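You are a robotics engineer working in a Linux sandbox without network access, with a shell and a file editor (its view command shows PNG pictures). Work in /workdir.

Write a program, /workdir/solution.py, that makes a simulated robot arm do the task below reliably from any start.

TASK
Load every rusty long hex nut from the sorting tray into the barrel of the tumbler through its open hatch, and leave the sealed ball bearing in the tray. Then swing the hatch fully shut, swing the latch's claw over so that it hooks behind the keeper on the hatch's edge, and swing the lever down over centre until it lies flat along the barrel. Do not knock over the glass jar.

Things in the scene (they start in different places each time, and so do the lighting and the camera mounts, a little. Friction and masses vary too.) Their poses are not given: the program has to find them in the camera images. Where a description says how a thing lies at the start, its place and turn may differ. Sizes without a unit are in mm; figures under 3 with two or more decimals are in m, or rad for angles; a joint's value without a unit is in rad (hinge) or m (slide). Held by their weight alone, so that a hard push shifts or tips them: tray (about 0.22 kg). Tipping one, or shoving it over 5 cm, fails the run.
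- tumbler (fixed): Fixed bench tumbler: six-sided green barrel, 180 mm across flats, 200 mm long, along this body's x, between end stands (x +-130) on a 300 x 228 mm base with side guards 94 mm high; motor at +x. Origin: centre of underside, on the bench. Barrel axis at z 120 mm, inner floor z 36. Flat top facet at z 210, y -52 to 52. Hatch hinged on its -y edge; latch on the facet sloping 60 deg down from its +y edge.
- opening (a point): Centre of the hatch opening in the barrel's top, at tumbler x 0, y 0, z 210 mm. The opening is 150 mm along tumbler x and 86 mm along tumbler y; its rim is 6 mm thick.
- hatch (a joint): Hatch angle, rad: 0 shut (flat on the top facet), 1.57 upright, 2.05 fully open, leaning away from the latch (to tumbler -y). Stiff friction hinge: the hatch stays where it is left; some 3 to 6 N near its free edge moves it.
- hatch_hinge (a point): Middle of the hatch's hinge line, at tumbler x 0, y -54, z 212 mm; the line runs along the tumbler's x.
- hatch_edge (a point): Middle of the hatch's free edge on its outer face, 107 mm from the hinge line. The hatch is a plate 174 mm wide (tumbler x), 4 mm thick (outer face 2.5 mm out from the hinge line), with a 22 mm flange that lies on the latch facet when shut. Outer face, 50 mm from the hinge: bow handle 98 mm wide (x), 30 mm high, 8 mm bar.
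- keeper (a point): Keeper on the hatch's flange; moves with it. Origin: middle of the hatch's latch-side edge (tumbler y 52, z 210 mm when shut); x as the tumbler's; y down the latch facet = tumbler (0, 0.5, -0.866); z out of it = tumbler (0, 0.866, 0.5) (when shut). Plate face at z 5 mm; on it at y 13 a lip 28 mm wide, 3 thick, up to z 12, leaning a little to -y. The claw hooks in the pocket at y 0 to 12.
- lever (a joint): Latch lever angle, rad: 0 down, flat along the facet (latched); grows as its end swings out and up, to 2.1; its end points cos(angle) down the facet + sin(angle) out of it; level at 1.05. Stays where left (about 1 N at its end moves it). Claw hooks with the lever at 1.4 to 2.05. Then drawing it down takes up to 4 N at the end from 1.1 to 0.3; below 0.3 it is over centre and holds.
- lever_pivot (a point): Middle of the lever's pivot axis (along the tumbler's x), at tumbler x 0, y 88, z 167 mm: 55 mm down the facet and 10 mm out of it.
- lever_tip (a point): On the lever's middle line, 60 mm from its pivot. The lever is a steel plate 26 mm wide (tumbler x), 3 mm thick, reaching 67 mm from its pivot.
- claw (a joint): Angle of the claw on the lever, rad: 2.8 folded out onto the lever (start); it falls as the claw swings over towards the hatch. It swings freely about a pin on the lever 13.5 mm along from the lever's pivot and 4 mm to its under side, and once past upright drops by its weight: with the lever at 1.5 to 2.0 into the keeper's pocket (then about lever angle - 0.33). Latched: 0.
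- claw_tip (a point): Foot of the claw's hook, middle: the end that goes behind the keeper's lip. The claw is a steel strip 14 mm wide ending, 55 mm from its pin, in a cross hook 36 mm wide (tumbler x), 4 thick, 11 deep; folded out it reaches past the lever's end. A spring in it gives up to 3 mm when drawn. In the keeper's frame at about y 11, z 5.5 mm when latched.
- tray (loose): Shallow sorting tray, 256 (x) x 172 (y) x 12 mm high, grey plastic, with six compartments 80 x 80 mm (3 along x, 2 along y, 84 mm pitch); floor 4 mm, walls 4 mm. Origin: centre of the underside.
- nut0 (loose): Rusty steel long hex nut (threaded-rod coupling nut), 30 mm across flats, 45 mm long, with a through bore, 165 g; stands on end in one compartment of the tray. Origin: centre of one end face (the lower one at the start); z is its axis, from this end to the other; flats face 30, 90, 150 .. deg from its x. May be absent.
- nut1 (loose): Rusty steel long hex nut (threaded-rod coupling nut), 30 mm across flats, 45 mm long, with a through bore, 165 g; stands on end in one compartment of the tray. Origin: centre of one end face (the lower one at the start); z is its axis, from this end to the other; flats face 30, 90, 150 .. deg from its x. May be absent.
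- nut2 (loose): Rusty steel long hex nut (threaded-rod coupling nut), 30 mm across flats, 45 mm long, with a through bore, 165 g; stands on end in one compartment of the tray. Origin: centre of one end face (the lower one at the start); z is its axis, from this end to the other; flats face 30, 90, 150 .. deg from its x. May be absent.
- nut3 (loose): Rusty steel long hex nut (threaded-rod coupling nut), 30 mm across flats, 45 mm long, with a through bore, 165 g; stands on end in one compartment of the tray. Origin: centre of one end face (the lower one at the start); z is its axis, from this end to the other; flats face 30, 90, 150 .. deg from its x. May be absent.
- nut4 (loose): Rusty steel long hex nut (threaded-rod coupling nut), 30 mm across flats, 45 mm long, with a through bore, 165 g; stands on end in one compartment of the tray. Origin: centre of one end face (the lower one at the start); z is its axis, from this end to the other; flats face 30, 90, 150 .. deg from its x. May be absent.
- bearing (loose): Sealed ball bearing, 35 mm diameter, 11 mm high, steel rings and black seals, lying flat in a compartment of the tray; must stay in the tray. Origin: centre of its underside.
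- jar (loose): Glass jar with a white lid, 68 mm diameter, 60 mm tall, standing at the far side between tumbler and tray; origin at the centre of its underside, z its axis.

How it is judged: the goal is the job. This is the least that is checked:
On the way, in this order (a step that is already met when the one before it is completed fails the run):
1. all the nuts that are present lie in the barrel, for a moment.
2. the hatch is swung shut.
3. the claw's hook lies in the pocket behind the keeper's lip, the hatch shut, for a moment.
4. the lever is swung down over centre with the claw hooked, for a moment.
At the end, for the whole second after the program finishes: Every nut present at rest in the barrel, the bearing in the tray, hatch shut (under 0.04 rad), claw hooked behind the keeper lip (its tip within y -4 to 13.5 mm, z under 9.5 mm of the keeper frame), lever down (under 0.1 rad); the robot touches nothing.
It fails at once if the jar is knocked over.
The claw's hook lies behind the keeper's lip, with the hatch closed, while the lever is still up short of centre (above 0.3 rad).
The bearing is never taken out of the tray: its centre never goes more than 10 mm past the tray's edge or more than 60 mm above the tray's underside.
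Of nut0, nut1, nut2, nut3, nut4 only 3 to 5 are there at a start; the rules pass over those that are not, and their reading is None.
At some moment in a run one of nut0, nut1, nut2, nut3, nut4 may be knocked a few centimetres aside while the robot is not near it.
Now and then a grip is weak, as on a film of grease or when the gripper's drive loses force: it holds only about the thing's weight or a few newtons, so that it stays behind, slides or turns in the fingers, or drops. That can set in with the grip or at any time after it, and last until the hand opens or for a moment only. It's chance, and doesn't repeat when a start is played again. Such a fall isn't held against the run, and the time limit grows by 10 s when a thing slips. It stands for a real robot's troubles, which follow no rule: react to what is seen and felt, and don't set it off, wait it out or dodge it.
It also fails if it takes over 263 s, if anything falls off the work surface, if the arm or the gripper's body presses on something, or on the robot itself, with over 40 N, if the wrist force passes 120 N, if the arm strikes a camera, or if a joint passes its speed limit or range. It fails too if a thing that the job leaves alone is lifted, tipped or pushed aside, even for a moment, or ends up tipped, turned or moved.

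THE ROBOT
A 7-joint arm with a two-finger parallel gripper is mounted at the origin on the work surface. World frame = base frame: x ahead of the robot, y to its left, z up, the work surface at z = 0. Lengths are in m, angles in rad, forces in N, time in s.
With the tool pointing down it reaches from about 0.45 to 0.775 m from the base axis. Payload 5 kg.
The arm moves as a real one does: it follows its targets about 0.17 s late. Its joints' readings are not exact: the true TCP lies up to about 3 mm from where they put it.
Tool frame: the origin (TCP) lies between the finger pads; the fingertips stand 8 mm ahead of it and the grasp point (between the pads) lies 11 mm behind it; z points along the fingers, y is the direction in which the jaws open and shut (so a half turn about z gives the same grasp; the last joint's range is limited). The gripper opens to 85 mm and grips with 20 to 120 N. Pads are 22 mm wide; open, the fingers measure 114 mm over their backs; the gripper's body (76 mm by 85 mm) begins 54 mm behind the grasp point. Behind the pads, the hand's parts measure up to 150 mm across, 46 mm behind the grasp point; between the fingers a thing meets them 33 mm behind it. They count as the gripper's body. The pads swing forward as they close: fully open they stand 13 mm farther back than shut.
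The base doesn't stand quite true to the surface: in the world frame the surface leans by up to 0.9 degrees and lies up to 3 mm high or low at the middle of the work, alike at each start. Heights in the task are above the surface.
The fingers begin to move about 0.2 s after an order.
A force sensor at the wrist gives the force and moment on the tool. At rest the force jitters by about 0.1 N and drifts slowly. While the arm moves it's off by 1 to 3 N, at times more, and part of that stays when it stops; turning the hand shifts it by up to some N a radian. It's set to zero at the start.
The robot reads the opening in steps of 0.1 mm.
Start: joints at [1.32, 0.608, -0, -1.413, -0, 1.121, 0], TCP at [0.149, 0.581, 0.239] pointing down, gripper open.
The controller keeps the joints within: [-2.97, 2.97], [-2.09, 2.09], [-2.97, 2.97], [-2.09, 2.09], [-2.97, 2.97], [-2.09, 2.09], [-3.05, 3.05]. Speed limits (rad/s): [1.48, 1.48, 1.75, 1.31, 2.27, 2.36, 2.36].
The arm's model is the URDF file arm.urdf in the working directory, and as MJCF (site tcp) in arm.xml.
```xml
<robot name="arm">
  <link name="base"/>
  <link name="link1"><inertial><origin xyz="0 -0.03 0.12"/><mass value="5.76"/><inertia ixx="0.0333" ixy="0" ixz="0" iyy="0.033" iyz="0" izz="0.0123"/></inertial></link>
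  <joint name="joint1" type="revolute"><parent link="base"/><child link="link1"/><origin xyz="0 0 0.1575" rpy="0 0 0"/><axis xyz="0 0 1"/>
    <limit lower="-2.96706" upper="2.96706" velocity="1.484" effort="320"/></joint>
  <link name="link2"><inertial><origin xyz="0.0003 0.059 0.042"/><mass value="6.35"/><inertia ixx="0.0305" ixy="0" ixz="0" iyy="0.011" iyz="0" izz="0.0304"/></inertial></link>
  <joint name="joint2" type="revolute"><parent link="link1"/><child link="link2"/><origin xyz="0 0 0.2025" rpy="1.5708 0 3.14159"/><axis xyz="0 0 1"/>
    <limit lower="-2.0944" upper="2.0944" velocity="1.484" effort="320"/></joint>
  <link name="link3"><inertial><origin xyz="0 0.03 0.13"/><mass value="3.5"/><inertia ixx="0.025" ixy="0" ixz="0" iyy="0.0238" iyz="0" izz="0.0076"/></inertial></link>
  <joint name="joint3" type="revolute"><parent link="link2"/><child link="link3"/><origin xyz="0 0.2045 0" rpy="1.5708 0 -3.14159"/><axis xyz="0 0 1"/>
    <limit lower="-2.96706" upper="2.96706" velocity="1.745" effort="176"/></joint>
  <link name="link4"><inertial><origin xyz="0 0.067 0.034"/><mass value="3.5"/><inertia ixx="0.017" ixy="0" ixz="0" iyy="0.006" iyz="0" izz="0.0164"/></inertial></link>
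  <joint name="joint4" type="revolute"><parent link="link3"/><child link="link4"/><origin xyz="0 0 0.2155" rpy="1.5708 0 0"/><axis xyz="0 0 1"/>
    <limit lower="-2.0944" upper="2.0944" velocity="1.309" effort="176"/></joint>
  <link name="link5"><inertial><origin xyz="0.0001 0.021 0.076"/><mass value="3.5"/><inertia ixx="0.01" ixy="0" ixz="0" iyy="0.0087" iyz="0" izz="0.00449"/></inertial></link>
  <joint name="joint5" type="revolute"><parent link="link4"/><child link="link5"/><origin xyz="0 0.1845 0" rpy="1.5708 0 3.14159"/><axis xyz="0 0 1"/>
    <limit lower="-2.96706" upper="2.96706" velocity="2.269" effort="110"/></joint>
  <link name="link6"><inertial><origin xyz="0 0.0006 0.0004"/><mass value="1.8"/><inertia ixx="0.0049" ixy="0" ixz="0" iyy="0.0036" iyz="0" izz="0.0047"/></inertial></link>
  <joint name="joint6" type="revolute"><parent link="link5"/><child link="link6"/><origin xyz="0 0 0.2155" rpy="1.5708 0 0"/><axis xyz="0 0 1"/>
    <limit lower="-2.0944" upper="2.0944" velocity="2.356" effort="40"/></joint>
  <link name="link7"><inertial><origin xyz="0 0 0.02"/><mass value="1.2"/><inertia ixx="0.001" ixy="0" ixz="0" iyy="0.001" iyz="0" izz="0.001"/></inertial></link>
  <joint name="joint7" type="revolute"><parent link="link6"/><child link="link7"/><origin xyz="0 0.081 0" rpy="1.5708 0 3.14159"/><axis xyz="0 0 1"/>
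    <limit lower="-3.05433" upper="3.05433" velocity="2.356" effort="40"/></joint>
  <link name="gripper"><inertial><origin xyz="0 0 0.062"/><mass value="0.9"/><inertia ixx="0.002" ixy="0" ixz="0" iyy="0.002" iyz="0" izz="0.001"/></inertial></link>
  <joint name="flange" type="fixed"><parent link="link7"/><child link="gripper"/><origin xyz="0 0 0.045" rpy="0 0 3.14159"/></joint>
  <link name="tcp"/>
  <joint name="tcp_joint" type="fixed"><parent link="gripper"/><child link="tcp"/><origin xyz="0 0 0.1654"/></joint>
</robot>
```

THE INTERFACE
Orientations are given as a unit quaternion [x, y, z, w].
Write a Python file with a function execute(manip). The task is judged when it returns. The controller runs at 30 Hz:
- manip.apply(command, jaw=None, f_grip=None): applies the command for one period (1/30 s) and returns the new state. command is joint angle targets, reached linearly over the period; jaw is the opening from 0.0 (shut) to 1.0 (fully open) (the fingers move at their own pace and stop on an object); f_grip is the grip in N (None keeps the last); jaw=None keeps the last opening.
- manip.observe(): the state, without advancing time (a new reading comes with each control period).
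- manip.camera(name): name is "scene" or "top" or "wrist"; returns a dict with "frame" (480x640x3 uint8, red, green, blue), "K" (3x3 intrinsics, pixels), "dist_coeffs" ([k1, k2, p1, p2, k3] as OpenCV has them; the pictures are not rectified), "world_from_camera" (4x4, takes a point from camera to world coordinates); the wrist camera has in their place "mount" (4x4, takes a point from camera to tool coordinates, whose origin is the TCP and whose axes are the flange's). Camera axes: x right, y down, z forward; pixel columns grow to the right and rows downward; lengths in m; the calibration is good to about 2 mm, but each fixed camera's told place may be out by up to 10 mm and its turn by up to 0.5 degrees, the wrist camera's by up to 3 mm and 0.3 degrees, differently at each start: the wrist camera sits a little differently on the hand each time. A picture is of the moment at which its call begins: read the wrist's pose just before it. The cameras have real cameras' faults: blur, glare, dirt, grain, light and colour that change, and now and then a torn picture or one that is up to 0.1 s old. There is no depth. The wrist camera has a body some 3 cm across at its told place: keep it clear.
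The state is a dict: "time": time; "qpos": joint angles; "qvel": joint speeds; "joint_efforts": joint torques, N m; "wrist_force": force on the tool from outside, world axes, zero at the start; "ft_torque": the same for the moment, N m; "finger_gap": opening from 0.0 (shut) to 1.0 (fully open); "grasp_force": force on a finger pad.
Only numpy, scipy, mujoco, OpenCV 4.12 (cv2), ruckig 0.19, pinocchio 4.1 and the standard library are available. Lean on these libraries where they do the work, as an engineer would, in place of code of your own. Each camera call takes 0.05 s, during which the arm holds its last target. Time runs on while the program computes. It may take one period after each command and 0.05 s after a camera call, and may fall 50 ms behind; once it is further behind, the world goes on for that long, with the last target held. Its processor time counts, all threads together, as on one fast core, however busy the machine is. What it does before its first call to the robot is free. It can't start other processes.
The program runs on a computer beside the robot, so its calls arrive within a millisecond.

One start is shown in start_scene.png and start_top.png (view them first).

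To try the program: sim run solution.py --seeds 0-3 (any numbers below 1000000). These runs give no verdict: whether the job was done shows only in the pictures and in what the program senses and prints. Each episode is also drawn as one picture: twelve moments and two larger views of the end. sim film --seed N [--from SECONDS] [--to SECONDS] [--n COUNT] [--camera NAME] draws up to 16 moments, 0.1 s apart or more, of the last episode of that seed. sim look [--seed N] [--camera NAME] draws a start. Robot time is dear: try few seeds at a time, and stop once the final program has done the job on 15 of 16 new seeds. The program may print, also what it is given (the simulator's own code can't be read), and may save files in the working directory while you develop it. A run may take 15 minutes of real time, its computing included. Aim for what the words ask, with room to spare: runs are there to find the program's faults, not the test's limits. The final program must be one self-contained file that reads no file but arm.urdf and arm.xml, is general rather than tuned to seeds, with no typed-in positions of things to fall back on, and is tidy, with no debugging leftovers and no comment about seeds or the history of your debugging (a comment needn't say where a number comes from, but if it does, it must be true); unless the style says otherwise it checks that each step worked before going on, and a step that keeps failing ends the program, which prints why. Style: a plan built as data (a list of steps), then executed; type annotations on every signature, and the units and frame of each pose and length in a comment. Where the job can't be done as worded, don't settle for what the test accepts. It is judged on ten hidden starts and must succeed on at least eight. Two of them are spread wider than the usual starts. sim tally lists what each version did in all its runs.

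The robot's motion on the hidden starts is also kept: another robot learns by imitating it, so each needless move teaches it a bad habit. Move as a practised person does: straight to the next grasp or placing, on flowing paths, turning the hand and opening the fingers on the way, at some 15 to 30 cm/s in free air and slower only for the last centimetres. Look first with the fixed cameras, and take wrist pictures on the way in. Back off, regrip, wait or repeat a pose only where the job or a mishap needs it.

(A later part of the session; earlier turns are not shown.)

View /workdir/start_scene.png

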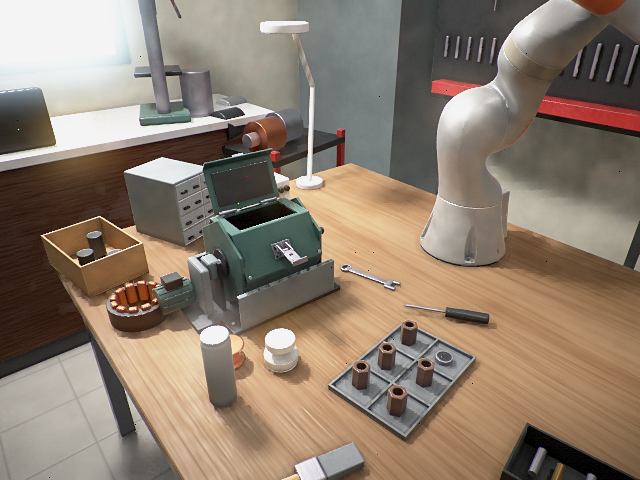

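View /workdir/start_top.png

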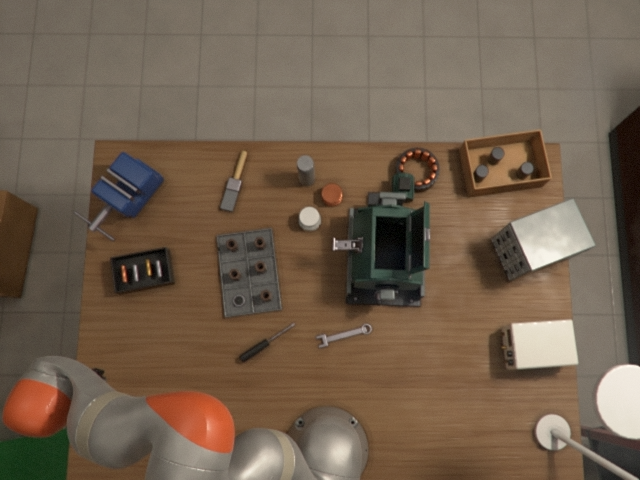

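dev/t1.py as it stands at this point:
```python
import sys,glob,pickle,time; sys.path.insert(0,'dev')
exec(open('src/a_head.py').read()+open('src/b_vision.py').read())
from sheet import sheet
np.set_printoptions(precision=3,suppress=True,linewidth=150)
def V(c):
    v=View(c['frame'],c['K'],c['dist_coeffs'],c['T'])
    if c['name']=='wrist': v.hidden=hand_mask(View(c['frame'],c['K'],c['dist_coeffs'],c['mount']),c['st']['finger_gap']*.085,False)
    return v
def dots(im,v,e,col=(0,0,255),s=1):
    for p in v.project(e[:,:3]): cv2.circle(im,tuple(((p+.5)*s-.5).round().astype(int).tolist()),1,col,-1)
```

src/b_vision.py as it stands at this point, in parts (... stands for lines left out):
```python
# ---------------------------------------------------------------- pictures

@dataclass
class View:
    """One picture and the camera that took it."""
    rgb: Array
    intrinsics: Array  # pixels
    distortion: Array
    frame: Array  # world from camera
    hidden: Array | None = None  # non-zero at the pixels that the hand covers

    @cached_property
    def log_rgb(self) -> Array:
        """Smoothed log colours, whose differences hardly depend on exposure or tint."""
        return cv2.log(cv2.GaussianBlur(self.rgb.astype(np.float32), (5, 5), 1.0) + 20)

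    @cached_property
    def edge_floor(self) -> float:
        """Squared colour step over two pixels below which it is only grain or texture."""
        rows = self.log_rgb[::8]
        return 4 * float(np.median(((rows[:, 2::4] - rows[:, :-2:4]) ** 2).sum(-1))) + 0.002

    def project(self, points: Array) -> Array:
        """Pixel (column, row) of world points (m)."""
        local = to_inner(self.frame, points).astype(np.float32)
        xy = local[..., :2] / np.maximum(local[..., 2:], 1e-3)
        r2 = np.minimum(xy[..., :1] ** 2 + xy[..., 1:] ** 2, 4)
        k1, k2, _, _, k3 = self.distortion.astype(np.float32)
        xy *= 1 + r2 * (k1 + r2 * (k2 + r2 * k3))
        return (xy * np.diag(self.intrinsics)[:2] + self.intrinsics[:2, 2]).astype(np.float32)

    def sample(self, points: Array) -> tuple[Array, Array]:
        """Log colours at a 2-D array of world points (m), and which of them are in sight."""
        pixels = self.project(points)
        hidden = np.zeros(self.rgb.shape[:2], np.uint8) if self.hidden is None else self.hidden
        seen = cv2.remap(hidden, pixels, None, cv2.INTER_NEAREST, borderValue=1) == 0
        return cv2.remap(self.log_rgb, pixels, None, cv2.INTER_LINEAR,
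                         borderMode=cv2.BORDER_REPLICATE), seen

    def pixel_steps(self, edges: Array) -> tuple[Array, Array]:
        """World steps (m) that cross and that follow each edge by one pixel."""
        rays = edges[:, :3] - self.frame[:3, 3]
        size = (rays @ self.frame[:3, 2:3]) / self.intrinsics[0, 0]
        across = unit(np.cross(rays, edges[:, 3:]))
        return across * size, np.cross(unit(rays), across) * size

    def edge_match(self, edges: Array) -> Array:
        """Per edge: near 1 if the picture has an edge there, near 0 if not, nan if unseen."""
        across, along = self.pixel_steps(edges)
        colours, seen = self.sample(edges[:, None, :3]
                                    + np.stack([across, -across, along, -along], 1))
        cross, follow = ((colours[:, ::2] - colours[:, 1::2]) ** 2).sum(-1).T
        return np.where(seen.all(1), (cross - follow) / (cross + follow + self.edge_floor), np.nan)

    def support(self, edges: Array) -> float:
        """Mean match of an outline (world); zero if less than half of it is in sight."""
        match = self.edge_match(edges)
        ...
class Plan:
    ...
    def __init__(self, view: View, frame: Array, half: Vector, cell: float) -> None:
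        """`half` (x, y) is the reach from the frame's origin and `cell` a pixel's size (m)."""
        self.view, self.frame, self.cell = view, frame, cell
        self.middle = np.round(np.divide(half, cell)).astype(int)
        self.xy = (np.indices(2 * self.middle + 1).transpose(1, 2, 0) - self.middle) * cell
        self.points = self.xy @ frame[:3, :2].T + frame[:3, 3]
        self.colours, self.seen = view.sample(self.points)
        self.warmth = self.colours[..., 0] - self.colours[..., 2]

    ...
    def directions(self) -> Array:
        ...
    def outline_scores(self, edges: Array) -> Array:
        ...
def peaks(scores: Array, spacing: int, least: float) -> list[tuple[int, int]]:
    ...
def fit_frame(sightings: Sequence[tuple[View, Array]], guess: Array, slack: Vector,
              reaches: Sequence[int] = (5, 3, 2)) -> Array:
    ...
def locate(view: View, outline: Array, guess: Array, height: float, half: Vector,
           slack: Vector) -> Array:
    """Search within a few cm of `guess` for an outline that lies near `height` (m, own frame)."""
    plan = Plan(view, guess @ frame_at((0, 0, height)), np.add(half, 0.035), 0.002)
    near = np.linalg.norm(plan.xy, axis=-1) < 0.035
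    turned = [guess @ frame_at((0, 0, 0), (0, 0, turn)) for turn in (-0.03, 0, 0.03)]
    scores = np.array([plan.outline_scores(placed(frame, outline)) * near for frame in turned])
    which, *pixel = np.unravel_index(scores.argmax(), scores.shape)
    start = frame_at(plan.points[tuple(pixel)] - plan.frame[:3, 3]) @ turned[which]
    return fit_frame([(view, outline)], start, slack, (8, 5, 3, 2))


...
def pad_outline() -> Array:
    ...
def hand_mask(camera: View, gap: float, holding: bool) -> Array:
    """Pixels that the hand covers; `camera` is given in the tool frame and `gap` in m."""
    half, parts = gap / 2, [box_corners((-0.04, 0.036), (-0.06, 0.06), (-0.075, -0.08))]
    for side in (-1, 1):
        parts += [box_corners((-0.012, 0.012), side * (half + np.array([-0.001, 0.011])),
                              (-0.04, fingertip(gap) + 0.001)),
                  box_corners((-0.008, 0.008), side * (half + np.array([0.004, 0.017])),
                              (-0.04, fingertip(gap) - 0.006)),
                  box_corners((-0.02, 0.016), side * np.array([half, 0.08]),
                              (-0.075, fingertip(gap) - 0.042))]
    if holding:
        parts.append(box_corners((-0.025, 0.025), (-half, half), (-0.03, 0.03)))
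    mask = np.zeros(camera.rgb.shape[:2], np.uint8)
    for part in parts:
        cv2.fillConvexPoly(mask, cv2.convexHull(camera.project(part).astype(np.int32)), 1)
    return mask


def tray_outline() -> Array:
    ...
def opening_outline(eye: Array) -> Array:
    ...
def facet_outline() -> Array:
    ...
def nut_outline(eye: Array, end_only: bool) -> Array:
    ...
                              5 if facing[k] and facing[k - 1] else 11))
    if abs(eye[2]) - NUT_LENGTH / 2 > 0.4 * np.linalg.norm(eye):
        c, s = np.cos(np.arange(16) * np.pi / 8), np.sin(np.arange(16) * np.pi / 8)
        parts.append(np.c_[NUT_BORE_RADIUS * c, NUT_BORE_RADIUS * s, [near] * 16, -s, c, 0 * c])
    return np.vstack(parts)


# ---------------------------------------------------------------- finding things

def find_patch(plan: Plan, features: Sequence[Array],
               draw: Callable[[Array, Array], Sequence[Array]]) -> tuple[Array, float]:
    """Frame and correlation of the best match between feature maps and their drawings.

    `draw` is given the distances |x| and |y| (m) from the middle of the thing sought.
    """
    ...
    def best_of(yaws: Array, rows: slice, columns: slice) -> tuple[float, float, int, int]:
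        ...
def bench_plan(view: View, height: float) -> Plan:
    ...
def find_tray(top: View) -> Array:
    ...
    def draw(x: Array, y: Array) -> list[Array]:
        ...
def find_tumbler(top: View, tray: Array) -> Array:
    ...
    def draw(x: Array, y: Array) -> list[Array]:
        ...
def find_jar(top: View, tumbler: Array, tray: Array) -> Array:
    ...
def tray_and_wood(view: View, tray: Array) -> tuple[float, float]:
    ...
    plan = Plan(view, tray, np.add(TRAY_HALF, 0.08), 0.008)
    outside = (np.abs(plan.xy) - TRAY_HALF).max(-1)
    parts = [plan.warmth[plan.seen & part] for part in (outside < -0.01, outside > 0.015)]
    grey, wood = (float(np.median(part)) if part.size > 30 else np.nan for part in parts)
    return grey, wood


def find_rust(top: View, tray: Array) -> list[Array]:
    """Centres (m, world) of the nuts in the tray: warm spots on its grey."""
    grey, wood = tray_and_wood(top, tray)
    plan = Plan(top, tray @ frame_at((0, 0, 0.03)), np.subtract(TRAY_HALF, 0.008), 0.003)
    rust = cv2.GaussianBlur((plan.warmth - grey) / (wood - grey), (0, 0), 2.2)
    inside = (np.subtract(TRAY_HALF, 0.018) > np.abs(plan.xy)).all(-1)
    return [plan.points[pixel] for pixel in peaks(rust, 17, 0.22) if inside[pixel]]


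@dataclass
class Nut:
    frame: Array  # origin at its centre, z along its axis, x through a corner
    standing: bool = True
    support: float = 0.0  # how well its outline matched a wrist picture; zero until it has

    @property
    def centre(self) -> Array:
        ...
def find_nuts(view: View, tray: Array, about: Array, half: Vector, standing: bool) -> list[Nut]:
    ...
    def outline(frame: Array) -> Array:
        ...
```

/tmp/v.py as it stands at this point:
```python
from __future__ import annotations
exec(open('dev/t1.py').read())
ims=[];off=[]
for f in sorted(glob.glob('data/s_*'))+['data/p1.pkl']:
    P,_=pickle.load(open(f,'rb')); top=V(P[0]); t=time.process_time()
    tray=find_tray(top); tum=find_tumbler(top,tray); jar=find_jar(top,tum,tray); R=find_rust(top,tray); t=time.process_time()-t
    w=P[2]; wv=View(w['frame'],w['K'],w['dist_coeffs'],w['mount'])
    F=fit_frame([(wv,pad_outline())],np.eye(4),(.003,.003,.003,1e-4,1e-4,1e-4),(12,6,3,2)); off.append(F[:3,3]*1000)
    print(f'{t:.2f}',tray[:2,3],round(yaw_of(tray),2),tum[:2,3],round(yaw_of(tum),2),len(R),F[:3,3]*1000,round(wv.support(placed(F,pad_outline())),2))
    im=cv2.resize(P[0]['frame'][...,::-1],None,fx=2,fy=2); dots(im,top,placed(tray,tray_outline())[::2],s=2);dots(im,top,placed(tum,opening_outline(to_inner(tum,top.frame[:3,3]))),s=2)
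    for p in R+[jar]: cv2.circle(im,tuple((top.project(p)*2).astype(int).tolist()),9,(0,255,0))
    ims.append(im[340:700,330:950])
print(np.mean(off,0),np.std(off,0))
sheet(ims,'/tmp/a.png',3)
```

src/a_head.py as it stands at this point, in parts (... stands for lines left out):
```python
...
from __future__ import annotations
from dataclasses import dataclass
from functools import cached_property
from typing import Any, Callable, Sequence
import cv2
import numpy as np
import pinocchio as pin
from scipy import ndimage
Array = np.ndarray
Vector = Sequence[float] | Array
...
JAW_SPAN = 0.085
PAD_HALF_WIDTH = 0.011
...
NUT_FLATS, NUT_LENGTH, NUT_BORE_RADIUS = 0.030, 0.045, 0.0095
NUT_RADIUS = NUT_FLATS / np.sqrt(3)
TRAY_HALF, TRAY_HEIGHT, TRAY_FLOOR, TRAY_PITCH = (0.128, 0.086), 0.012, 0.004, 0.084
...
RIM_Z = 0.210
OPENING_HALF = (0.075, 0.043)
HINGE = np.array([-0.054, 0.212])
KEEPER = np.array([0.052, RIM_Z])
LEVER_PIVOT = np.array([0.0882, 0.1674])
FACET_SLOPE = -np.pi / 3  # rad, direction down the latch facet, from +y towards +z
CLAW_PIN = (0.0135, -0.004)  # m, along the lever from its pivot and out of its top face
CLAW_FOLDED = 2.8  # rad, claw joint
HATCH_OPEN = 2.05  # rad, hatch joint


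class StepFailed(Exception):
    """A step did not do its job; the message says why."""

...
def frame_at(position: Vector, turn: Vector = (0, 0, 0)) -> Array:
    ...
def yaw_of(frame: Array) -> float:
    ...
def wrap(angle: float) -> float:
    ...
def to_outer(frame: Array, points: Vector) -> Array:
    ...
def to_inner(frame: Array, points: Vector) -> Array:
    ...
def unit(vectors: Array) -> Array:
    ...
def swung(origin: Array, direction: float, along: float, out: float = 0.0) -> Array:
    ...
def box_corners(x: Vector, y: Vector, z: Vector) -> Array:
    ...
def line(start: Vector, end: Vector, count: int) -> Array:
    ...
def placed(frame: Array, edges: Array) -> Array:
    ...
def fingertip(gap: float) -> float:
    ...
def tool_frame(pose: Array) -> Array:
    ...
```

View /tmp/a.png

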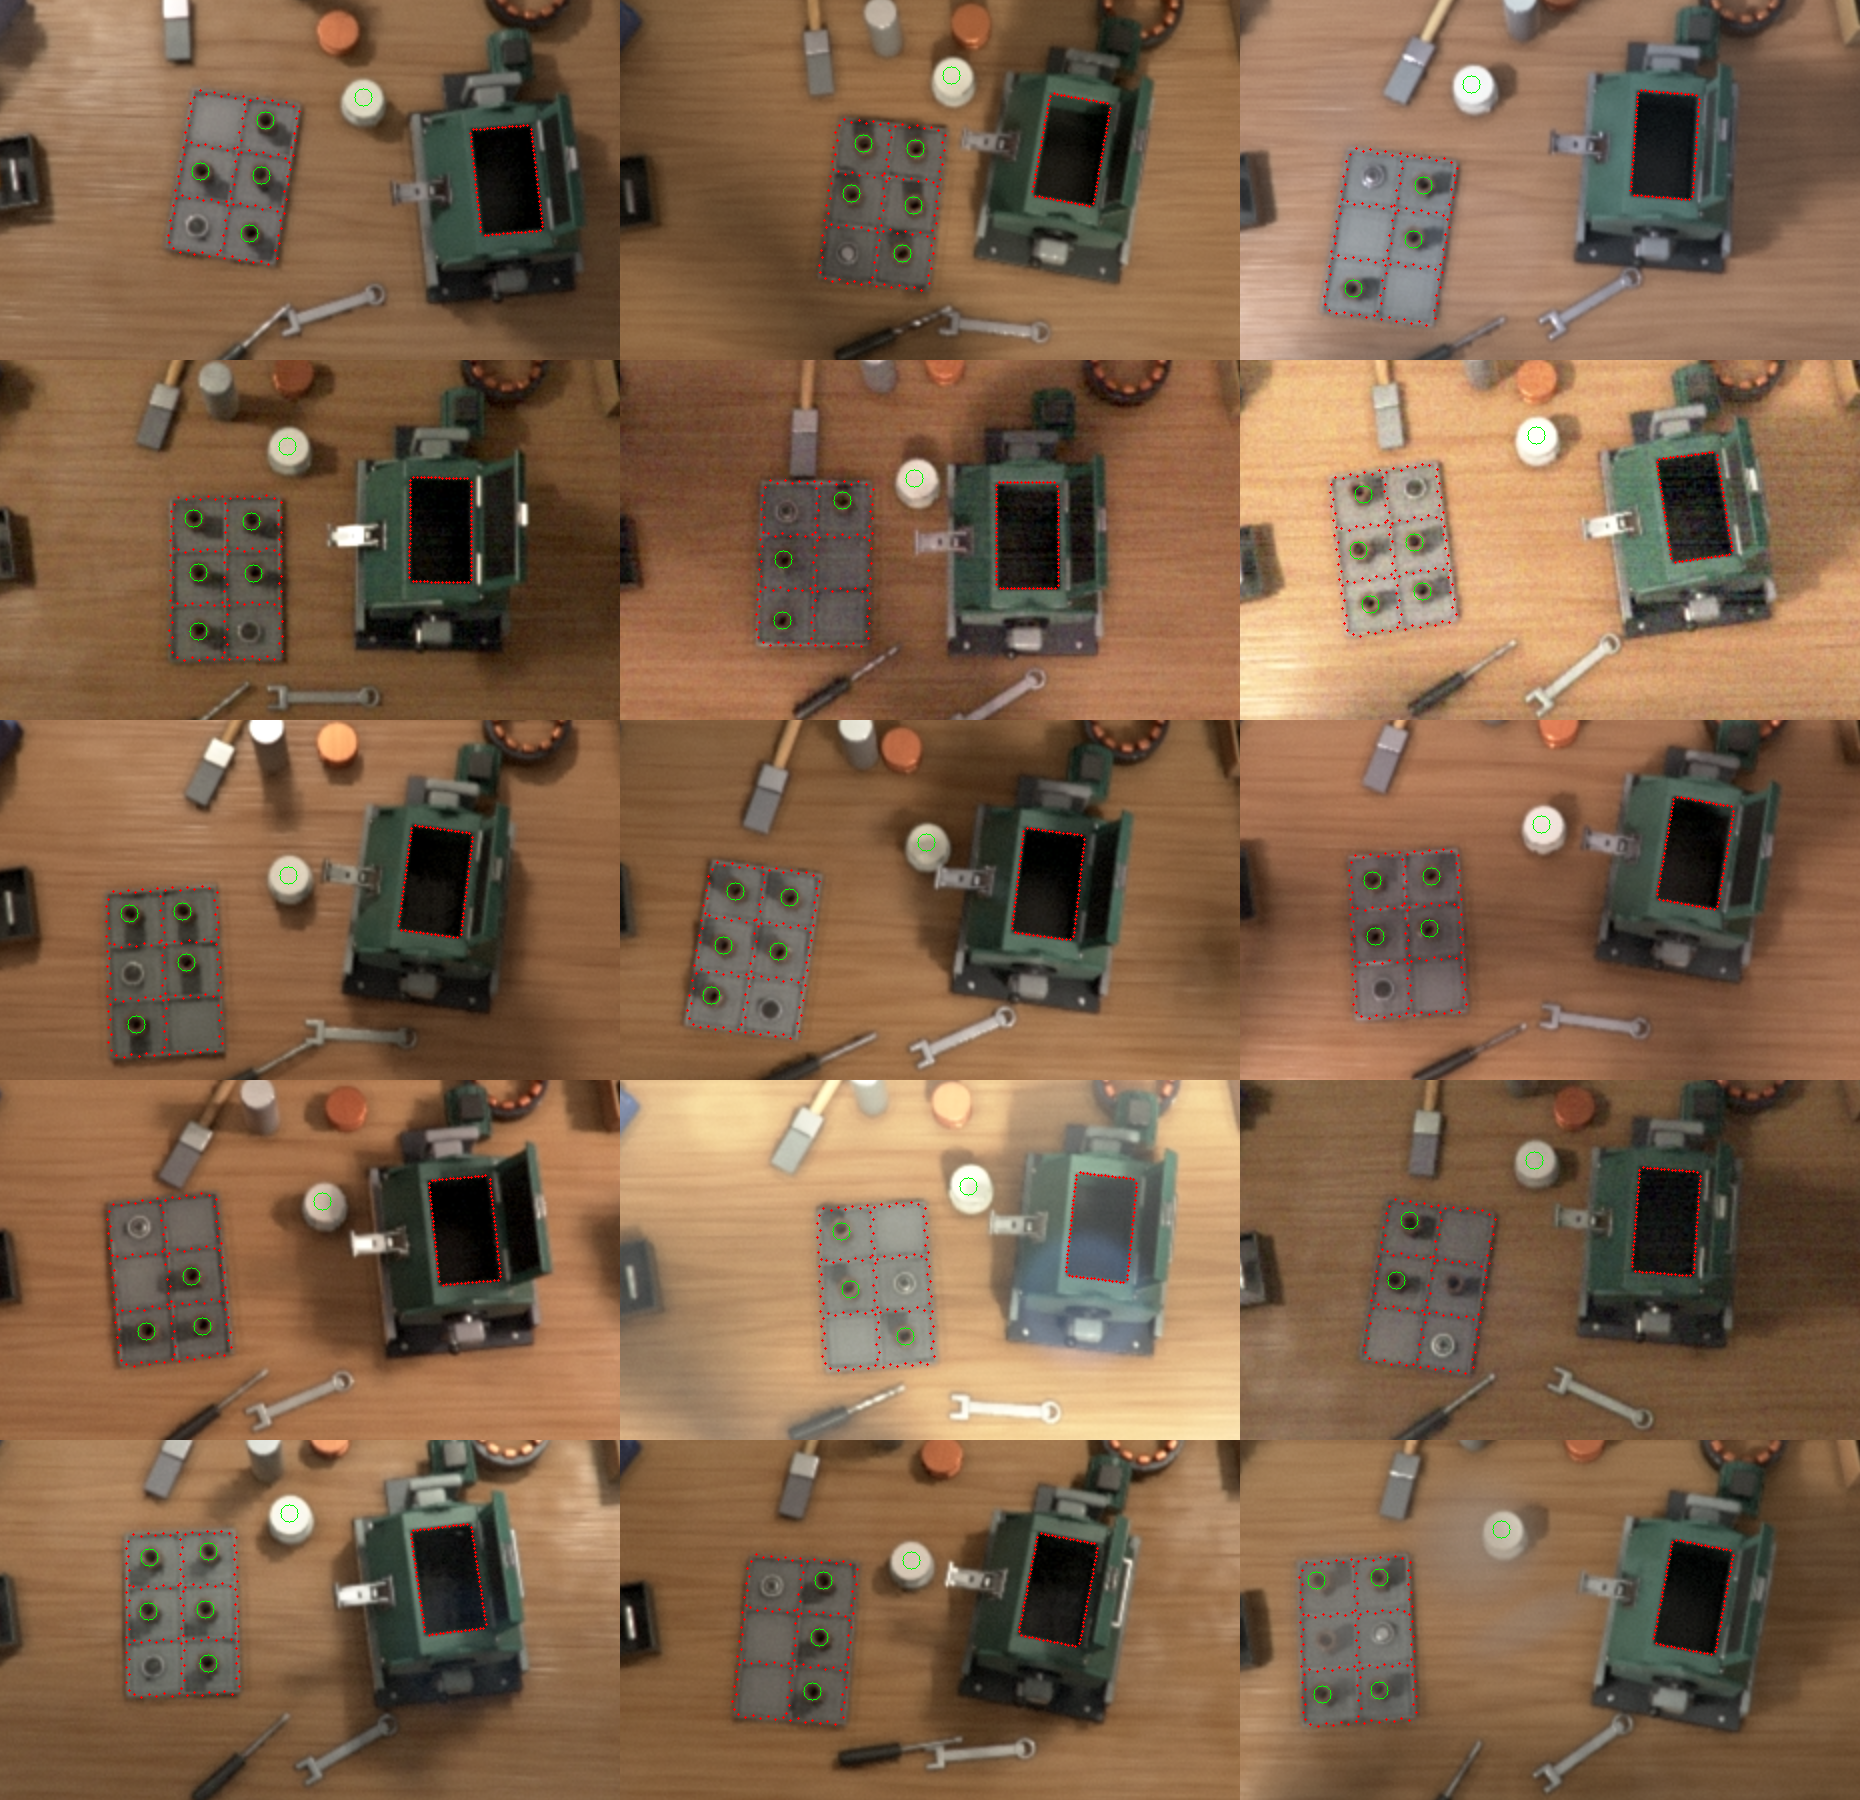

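```bash
cd /workdir; python - <<'E'
s=open('src/b_vision.py').read()
a=s.index('def find_rust'); b=s.index('@dataclass\nclass Nut')
s=s[:a]+'''def find_rust(sightings: Sequence[tuple[View, Array]]) -> list[Array]:
    """Nuts in the tray (x, y; m, tray frame): warm spots on its grey in the fixed cameras.

    Each view comes with the tray's frame as that camera has it.
    """
    rust, weight = 0.0, 1e-6
    for view, tray in sightings:
        grey, wood = tray_and_wood(view, tray)
        eye = to_inner(tray, view.frame[:3, 3])
        for height in (0.012, 0.024, 0.036):
            plan = Plan(view, tray @ frame_at((0, 0, height)), TRAY_HALF, 0.003)
            behind = eye[:2] + (plan.xy - eye[:2]) * (eye[2] - TRAY_HEIGHT) / (eye[2] - height)
            on_tray = (np.abs(behind) < np.subtract(TRAY_HALF, 0.006)).all(-1) * 1.0
            warm = np.clip((plan.warmth - grey) / (wood - grey), -0.2, 1)
            rust += cv2.GaussianBlur(warm * on_tray, (0, 0), 2)
            weight += cv2.GaussianBlur(on_tray, (0, 0), 2)
    inside = (np.abs(plan.xy) < np.subtract(TRAY_HALF, 0.016)).all(-1)
    return [plan.xy[pixel] for pixel in peaks(rust / weight * inside, 21, 0.25)]


'''+s[b:]
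s=s.replace('0.0432','0.043')
open('src/b_vision.py','w').write(s)
E
cat > /tmp/v.py <<'E'
from __future__ import annotations
exec(open('dev/t1.py').read())
pk=peaks
def peaks(sc,sp,l):
    if sp==21: print([round(float(sc[p]),2) for p in pk(sc,sp,.05)],end=' ')
    return pk(sc,sp,l)
for f in sorted(glob.glob('data/s_*'))+['data/p1.pkl']:
    P,_=pickle.load(open(f,'rb')); top=V(P[0]); sc=V(P[1])
    tray=find_tray(top);t=time.process_time()
    FL=(.01,.01,1e-4,1e-4,1e-4,.1)
    tray=fit_frame([(top,tray_outline())],tray,FL,(2,2))
    t2=locate(sc,tray_outline(),tray,TRAY_HEIGHT,TRAY_HALF,FL)
    R=find_rust([(top,tray),(sc,t2)]);print(len(R),(t2-tray)[:2,3]*1000,round(yaw_of(t2)-yaw_of(tray),3),round(sc.support(placed(t2,tray_outline())),2),round(time.process_time()-t,3))
tum=find_tumbler(top,tray);ims=[]
for i in (3,4):
    v=V(P[i]);t=time.process_time();T=locate(v,tray_outline(),tray,TRAY_HEIGHT,TRAY_HALF,(.01,.01,.005,.015,.015,.1));t1=time.process_time()
    print(T[:3,3],T[:3,2],v.support(placed(T,tray_outline())),t1-t)
    im=P[i]['frame'][...,::-1].copy();dots(im,v,placed(T,tray_outline()))
    for st in (True,False):
      t1=time.process_time();N=find_nuts(v,T,T[:3,3],np.add(TRAY_HALF,.02),st);print(time.process_time()-t1)
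      for n in N:
        print(st,n.centre*1000,round(np.degrees(yaw_of(n.frame))%60,1),round(n.support,2))
        if st:dots(im,v,placed(n.frame,nut_outline(to_inner(n.frame,v.frame[:3,3]),False)),(255,0,0))
    ims.append(im)
for i in (6,9,10,13):
    v=V(P[i]);t=time.process_time();o=facet_outline()
    if i==6:
        o=np.vstack([opening_outline(to_inner(tum,v.frame[:3,3])),o]);tum=T=locate(v,o,tum,RIM_Z,(.09,.11),(.01,.01,.005,.01,.01,.1))
    else: T=fit_frame([(v,o)],tum,(.003,.003,.003,.003,.003,.01))
    print(T[:3,3],T[:3,2],yaw_of(T),to_outer(T,(0,*LEVER_PIVOT))*1000,v.support(placed(T,o)),time.process_time()-t)
    im=P[i]['frame'][...,::-1].copy();im[v.hidden>0]//=2;dots(im,v,placed(tum,o));ims.append(im)
sheet(ims,'/tmp/a.png',3)
E
python /tmp/v.py
```

View /tmp/a.png

```text
[0.71, 0.7, 0.69, 0.67, 0.06] 4 [ 7.663 14.587] 0.003 0.71 0.109
[0.71, 0.71, 0.7, 0.64, 0.62] 5 [ 4.09  -1.709] 0.013 0.66 0.108
[0.65, 0.62, 0.57] 3 [-1.597 -4.205] 0.017 0.63 0.103
[0.73, 0.71, 0.7, 0.65, 0.65, 0.07] 5 [-7.419 14.935] 0.002 0.7 0.104
[0.64, 0.55, 0.51, 0.09] 3 [12.673  7.422] 0.026 0.59 0.102
[0.66, 0.66, 0.65, 0.57, 0.35] 5 [-13.4     5.018] 0.01 0.64 0.106
[0.67, 0.66, 0.65, 0.62, 0.07] 4 [-4.172  8.583] -0.006 0.72 0.11
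[0.63, 0.63, 0.61, 0.56, 0.54] 5 [12.089  7.619] 0.011 0.64 0.144
[0.6, 0.57, 0.5, 0.5] 4 [4.132 5.947] 0.021 0.61 0.144
[0.56, 0.52, 0.51] 3 [ 5.554 -2.748] 0.017 0.76 0.111
[0.53, 0.51, 0.46] 3 [16.562 -4.209] 0.001 0.76 0.107
[0.61, 0.6, 0.38] 3 [-16.095  -0.784] -0.015 0.75 0.127
[0.62, 0.61, 0.59, 0.58, 0.55, 0.06] 5 [8.966 3.27 ] -0.0 0.56 0.101
[0.53, 0.5, 0.49] 3 [ 6.365 -0.007] -0.013 0.77 0.103
[0.47, 0.44, 0.42, 0.36, 0.35] 5 [-16.518  -5.034] -0.006 0.57 0.114
[ 0.523  0.318 -0.005] [-0.032  0.009  0.999] 0.8373706340789795 0.10744183599999957
0.1862183719999999
True [606.438 369.03   23.96 ] 5.4 0.82
True [431.914 357.132  18.739] 14.5 0.9
True [513.742 354.266  21.242] 56.4 0.79
True [440.227 272.737  19.768] 11.0 0.91
True [600.135 298.341  24.487] 20.7 0.47
True [612.005 281.856  25.106] 35.2 0.0
0.5759720789999996
False [433.262 355.876  11.146] 51.8 0.31
False [509.769 347.875  13.795] 56.7 0.46
False [618.518 372.051  16.865] 42.3 0.19
False [421.253 357.815  10.333] 22.6 0.23
False [618.016 355.581  17.481] 48.3 0.15
False [441.706 268.193  12.469] 6.6 0.33
[ 0.523  0.32  -0.   ] [ 0.001 -0.005  1.   ] 0.8134485483169556 0.08447097800000058
0.15159538399999928
True [605.895 370.115  26.487] 7.6 0.9
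True [441.86  276.838  26.439] 9.5 0.92
True [513.943 357.225  26.636] 56.7 0.78
True [610.841 283.448  26.036] 37.7 0.85
True [433.948 360.322  26.432] 12.3 0.85
True [595.938 301.071  26.166] 37.4 0.28
0.68908565
False [419.902 369.311  19.426] 4.2 0.33
False [621.137 383.759  19.033] 3.4 0.55
False [439.002 273.798  19.059] 7.4 0.25
False [505.479 355.062  19.13 ] 28.8 0.42
False [435.557 256.226  18.168] 36.1 0.35
False [519.812 344.338  17.756] 25.6 0.42
[ 0.545 -0.175 -0.   ] [-0.004 -0.015  1.   ] -0.1888339822380461 [560.947 -91.423 168.668] 0.6843797564506531 0.07550851299999994
[ 0.545 -0.175 -0.   ] [-0.004 -0.015  1.   ] -0.18621530068789796 [560.362 -90.985 168.467] 0.6825029253959656 0.008276743000000586
[ 0.545 -0.181 -0.005] [-0.004 -0.016  1.   ] -0.190394495149994 [561.104 -97.248 164.203] 0.8502764105796814 0.00967966099999984
[ 0.545 -0.175 -0.   ] [-0.004 -0.015  1.   ] -0.1888339822380461 [560.947 -91.423 168.668] 0.0 0.008463406999999812
```

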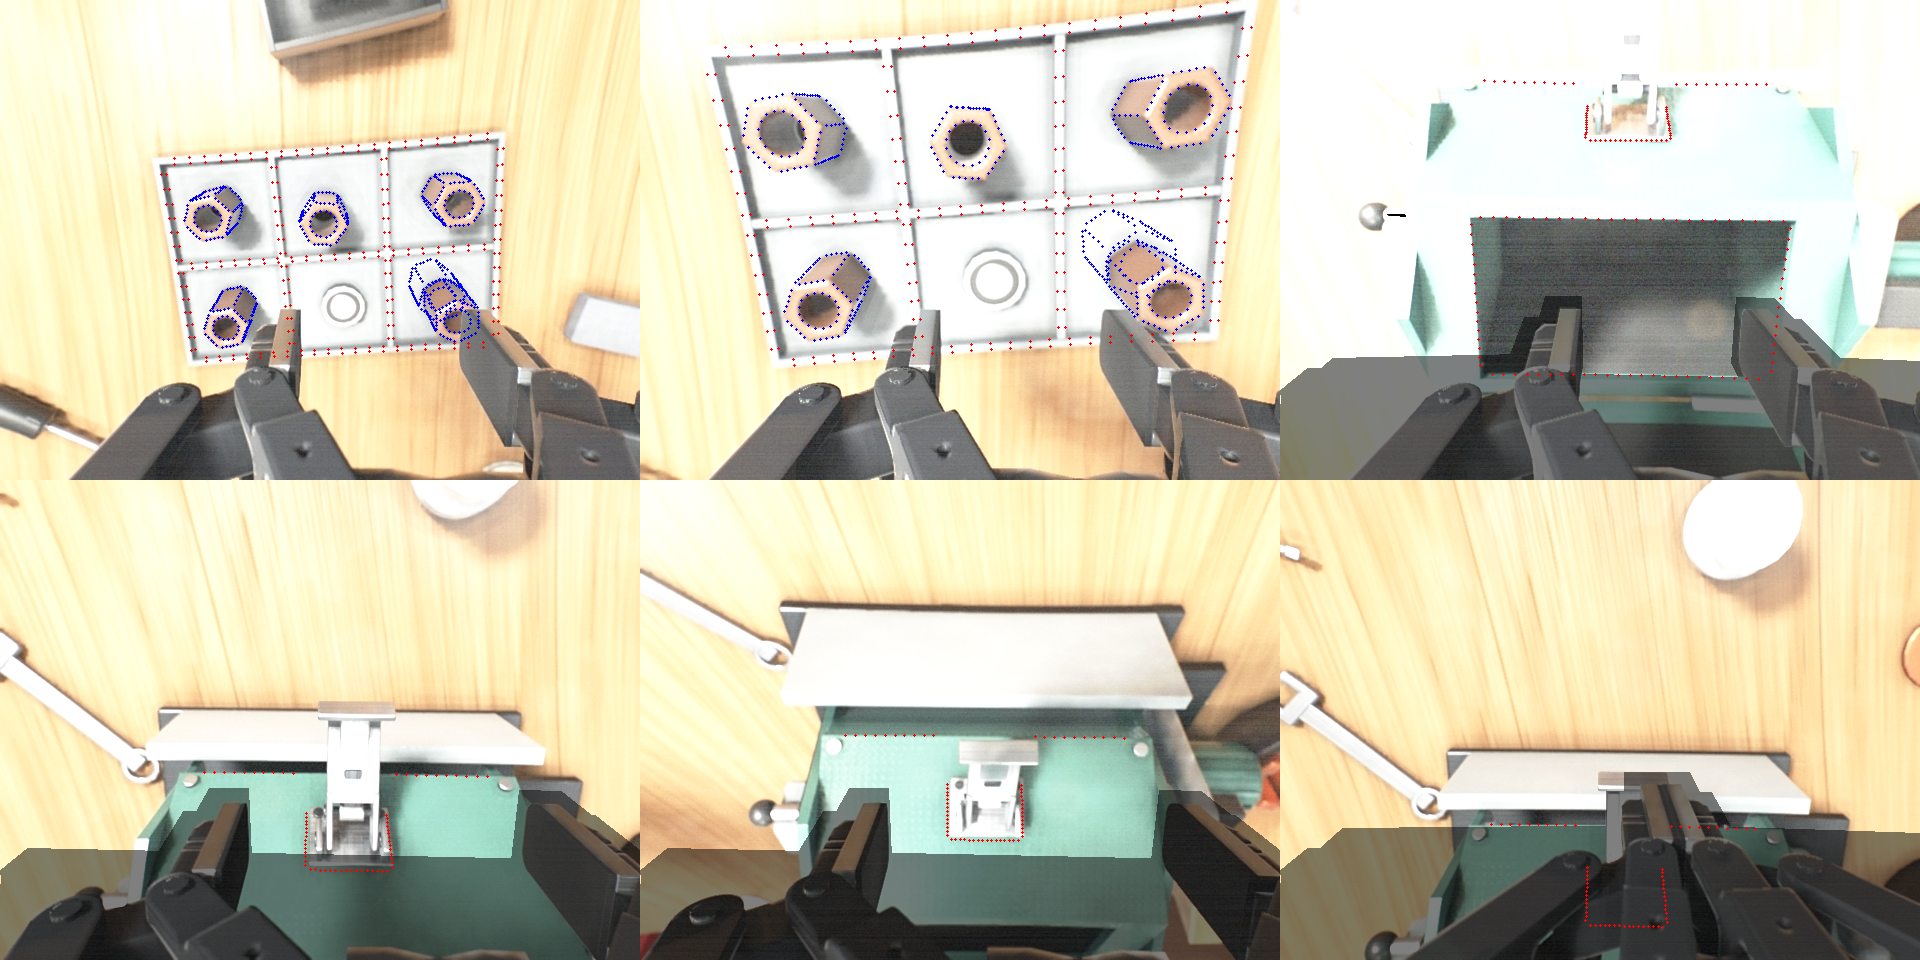

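```bash
cd /workdir; python - <<'E'
s=open('src/b_vision.py').read()
a=s.index('    @cached_property\n    def directions'); b=s.index('def peaks')
s=s[:a]+'''    @cached_property
    def spectrum(self) -> Array:
        """Fourier transform of the edge directions (twice the normal's angle, as a phasor)."""
        gx = cv2.Sobel(self.colours, cv2.CV_32F, 0, 1, scale=0.25)
        gy = cv2.Sobel(self.colours, cv2.CV_32F, 1, 0, scale=0.25)
        xx, yy, xy = (cv2.transform(g, np.ones((1, 3))) for g in (gx * gx, gy * gy, gx * gy))
        weight = self.seen / (xx + yy + 2 * self.view.edge_floor)
        field = cv2.GaussianBlur(cv2.merge([(xx - yy) * weight, 2 * xy * weight]), (3, 3), 0.6)
        rows, columns = (cv2.getOptimalDFTSize(size + 16) - size for size in self.seen.shape)
        return cv2.dft(cv2.copyMakeBorder(field, 0, rows, 0, columns, cv2.BORDER_CONSTANT))

    def outline_scores(self, edges: Array) -> Array:
        """Match of an outline (world, about the frame's origin) shifted to every pixel."""
        eye = to_inner(self.frame, self.view.frame[:3, 3])
        ends = to_inner(self.frame, np.stack([edges[:, :3], edges[:, :3] + 1e-3 * edges[:, 3:]]))
        ends = (eye + (ends - eye) * eye[2] / (eye[2] - ends[..., 2:]))[..., :2] / self.cell
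        tx, ty = unit(ends[1] - ends[0]).T
        kernel = np.zeros_like(self.spectrum)
        cells = np.round(ends[0]).astype(int) % kernel.shape[:2]
        np.add.at(kernel, tuple(cells.T), np.c_[ty ** 2 - tx ** 2, -2 * tx * ty] / len(edges))
        product = cv2.mulSpectrums(self.spectrum, cv2.dft(kernel), 0, conjB=True)
        return cv2.idft(product, flags=cv2.DFT_SCALE)[:len(self.seen), :self.seen.shape[1], 0]


'''+s[b:]
s=s.replace('''        self.xy = (np.indices(2 * self.middle + 1).transpose(1, 2, 0) - self.middle) * cell
        self.points = self.xy @ frame[:3, :2].T + frame[:3, 3]
''','''        self.xy = cv2.merge(np.meshgrid(*(np.arange(-n, n + 1) * cell for n in self.middle),
                                        indexing="ij"))
        self.points = cv2.transform(self.xy, frame[:3, [0, 1, 3]])
''')
a=s.index('        local = to_inner(self.frame, points).astype'); b=s.index('    def sample')
s=s[:a]+'''        grid = np.float32(points).reshape(len(points), -1, 3)
        x, y, depth = cv2.split(cv2.transform(grid, np.linalg.inv(self.frame)[:3]))
        scale = 1 / np.maximum(depth, 1e-3)
        r2 = np.minimum((x * x + y * y) * scale * scale, 4)
        k1, k2, _, _, k3 = map(float, self.distortion)
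        scale *= 1 + r2 * (k1 + r2 * (k2 + r2 * k3))
        pixels = cv2.transform(cv2.merge([x * scale, y * scale]), self.intrinsics[:2])
        return pixels.reshape(*points.shape[:-1], 2)

'''+s[b:]
s=s.replace('(-0.04, 0.036), (-0.06, 0.06)','(-0.04, 0.018), (-0.06, 0.06)')
s=s.replace('for turn in (-0.03, 0, 0.03)','for turn in np.arange(-2, 3) * 0.016').replace('slack, (8, 5, 3, 2))','slack, (4, 3, 2))')
s=s.replace('''    def edge_match(self, edges: Array) -> Array:
        """Per edge: near 1 if the picture has an edge there, near 0 if not, nan if unseen."""
        across, along = self.pixel_steps(edges)
        colours, seen = self.sample(edges[:, None, :3]
                                    + np.stack([across, -across, along, -along], 1))
''','''    def edge_match(self, edges: Array, reach: float = 1.0) -> Array:
        """Per edge: near 1 if the picture has one within `reach` pixels, 0 if not, nan unseen."""
        across, along = self.pixel_steps(edges)
        colours, seen = self.sample(edges[:, None, :3]
                                    + reach * np.stack([across, -across, along, -along], 1))
''')
s=s.replace('''# ---------------------------------------------------------------- finding things
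''','''def claw_pin(lever: float) -> Array:
    """The claw's pin (y, z; m, tumbler frame) at a lever angle (rad)."""
    return swung(LEVER_PIVOT, FACET_SLOPE + lever, *CLAW_PIN)


def latch_outline(eye: Array, lever: float, claw: float) -> Array:
    """The lever's sides and the hook at these joint angles (rad), seen from `eye` (m, tumbler)."""
    hook = np.array([swung(claw_pin(lever), FACET_SLOPE + lever + np.pi - claw, along, out)
                     for along, out in HOOK_SECTION])
    rays = hook - eye[1:]
    bearing = np.arctan2(rays[:, 0], -rays[:, 1])
    first, last = hook[bearing.argmin()], hook[bearing.argmax()]
    root, end = (swung(LEVER_PIVOT, FACET_SLOPE + lever, along, 0.001) for along in (0.02, 0.06))
    parts = [line((-0.018, *corner), (0.018, *corner), 14) for corner in (first, last)]
    for side in (-1, 1):
        parts += [line((side * 0.018, *first), (side * 0.018, *last), 6),
                  line((side * 0.013, *root), (side * 0.013, *end), 10)]
    return np.vstack(parts)


# ---------------------------------------------------------------- finding things
''')
open('src/b_vision.py','w').write(s)
s=open('src/a_head.py').read()
s=s.replace('CLAW_FOLDED','''HOOK_SECTION = ((0.053, 0.0), (0.057, 0.0), (0.058, -0.010), (0.054, -0.011))  # m, from the pin
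CLAW_FOLDED''')
open('src/a_head.py','w').write(s)
E
cat >> /tmp/v.py <<'E'
ims=[]
for i in (6,9,10,11,12,7):
    v=V(P[i]);eye=to_inner(tum,v.frame[:3,3]);t=time.process_time();A=np.arange(0,2.1,.02)
    E=np.vstack([latch_outline(eye,a,2.8) for a in A]);m=np.nan_to_num(v.edge_match(placed(tum,E),2 if i!=7 else 1)).reshape(len(A),-1).mean(1);print(i,A[m.argmax()],m.max(),np.median(m),time.process_time()-t)
    im=cv2.resize(P[i]['frame'][...,::-1],None,fx=3,fy=3);dots(im,v,placed(tum,latch_outline(eye,.98,2.8)),s=3);c=(v.project(to_outer(tum,[(0,.13,.17)]))[0]*3).astype(int).clip(300);ims.append(im[c[1]-300:c[1]+300,c[0]-300:c[0]+300])
sheet(ims,'/tmp/a.png',3)
E
python /tmp/v.py | tail -42
```

View /tmp/a.png

```text
[0.53, 0.5, 0.49] 3 [6.466 0.005] -0.015 0.77 0.033
[0.47, 0.45, 0.42, 0.35, 0.35] 5 [-18.097  -5.212] -0.004 0.59 0.043
[0.522 0.32  0.   ] [-0.001 -0.002  1.   ] 0.9071709513664246 0.041879826000000175
0.03471727700000038
True [433.66  359.33   26.863] 13.4 0.89
True [604.771 369.742  26.965] 5.3 0.82
True [513.123 355.913  26.838] 54.6 0.79
True [441.393 276.111  26.885] 10.7 0.94
True [597.657 299.798  26.998] 27.6 0.44
True [610.737 283.307  27.013] 35.1 0.0
0.09676461799999991
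False [505.784 355.618  19.126] 35.3 0.46
False [505.029 340.488  20.138] 33.1 0.42
False [430.212 356.319  20.04 ] 55.7 0.33
False [606.227 382.85   19.373] 3.5 0.47
False [611.047 365.435  19.29 ] 22.9 0.29
False [442.946 272.748  19.172] 4.5 0.25
[ 0.523  0.32  -0.   ] [ 0.001 -0.005  1.   ] 0.8149215579032898 0.019622256999999976
0.03218627399999985
True [605.829 370.123  26.532] 7.5 0.89
True [441.956 276.861  26.511] 9.3 0.92
True [610.714 283.476  26.17 ] 37.9 0.84
True [513.981 357.217  26.768] 57.2 0.78
True [433.984 360.332  26.424] 12.4 0.85
True [594.646 300.577  26.328] 32.9 0.3
0.07754548400000028
False [621.022 383.569  19.306] 3.1 0.54
False [441.271 274.549  19.07 ] 14.2 0.26
False [420.07  366.304  18.902] 6.1 0.37
False [505.757 355.177  18.991] 28.4 0.41
False [435.442 257.373  19.348] 34.7 0.31
False [519.795 344.662  18.528] 26.3 0.41
[ 0.545 -0.174 -0.001] [-0.004 -0.021  1.   ] -0.19057888056229286 [561.029 -91.275 168.462] 0.714069664478302 0.02026365600000002
[ 0.546 -0.178 -0.008] [-0.003 -0.02   1.   ] -0.18698313566523747 [562.422 -94.376 161.319] 0.8813459277153015 0.009653920999999954
[ 0.545 -0.18  -0.005] [-0.004 -0.021  1.   ] -0.19210329000961454 [561.105 -97.391 164.201] 0.8510122895240784 0.009324699000000436
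[ 0.545 -0.174 -0.001] [-0.004 -0.021  1.   ] -0.19057888056229286 [561.029 -91.275 168.462] 0.0 0.009948976999999637
6 0.1 0.073408514 0.008292515 0.035558896000000395
9 0.9 0.46605036 0.16432491 0.04817520499999972
10 0.92 0.4325371 0.029616715 0.03979356100000064
11 0.9400000000000001 0.5416139 0.047549322 0.03449561200000062
12 0.9400000000000001 0.49866763 -0.07543789 0.049021744000000034
7 1.0 0.48175117 0.0050590583 0.03451876499999962
```

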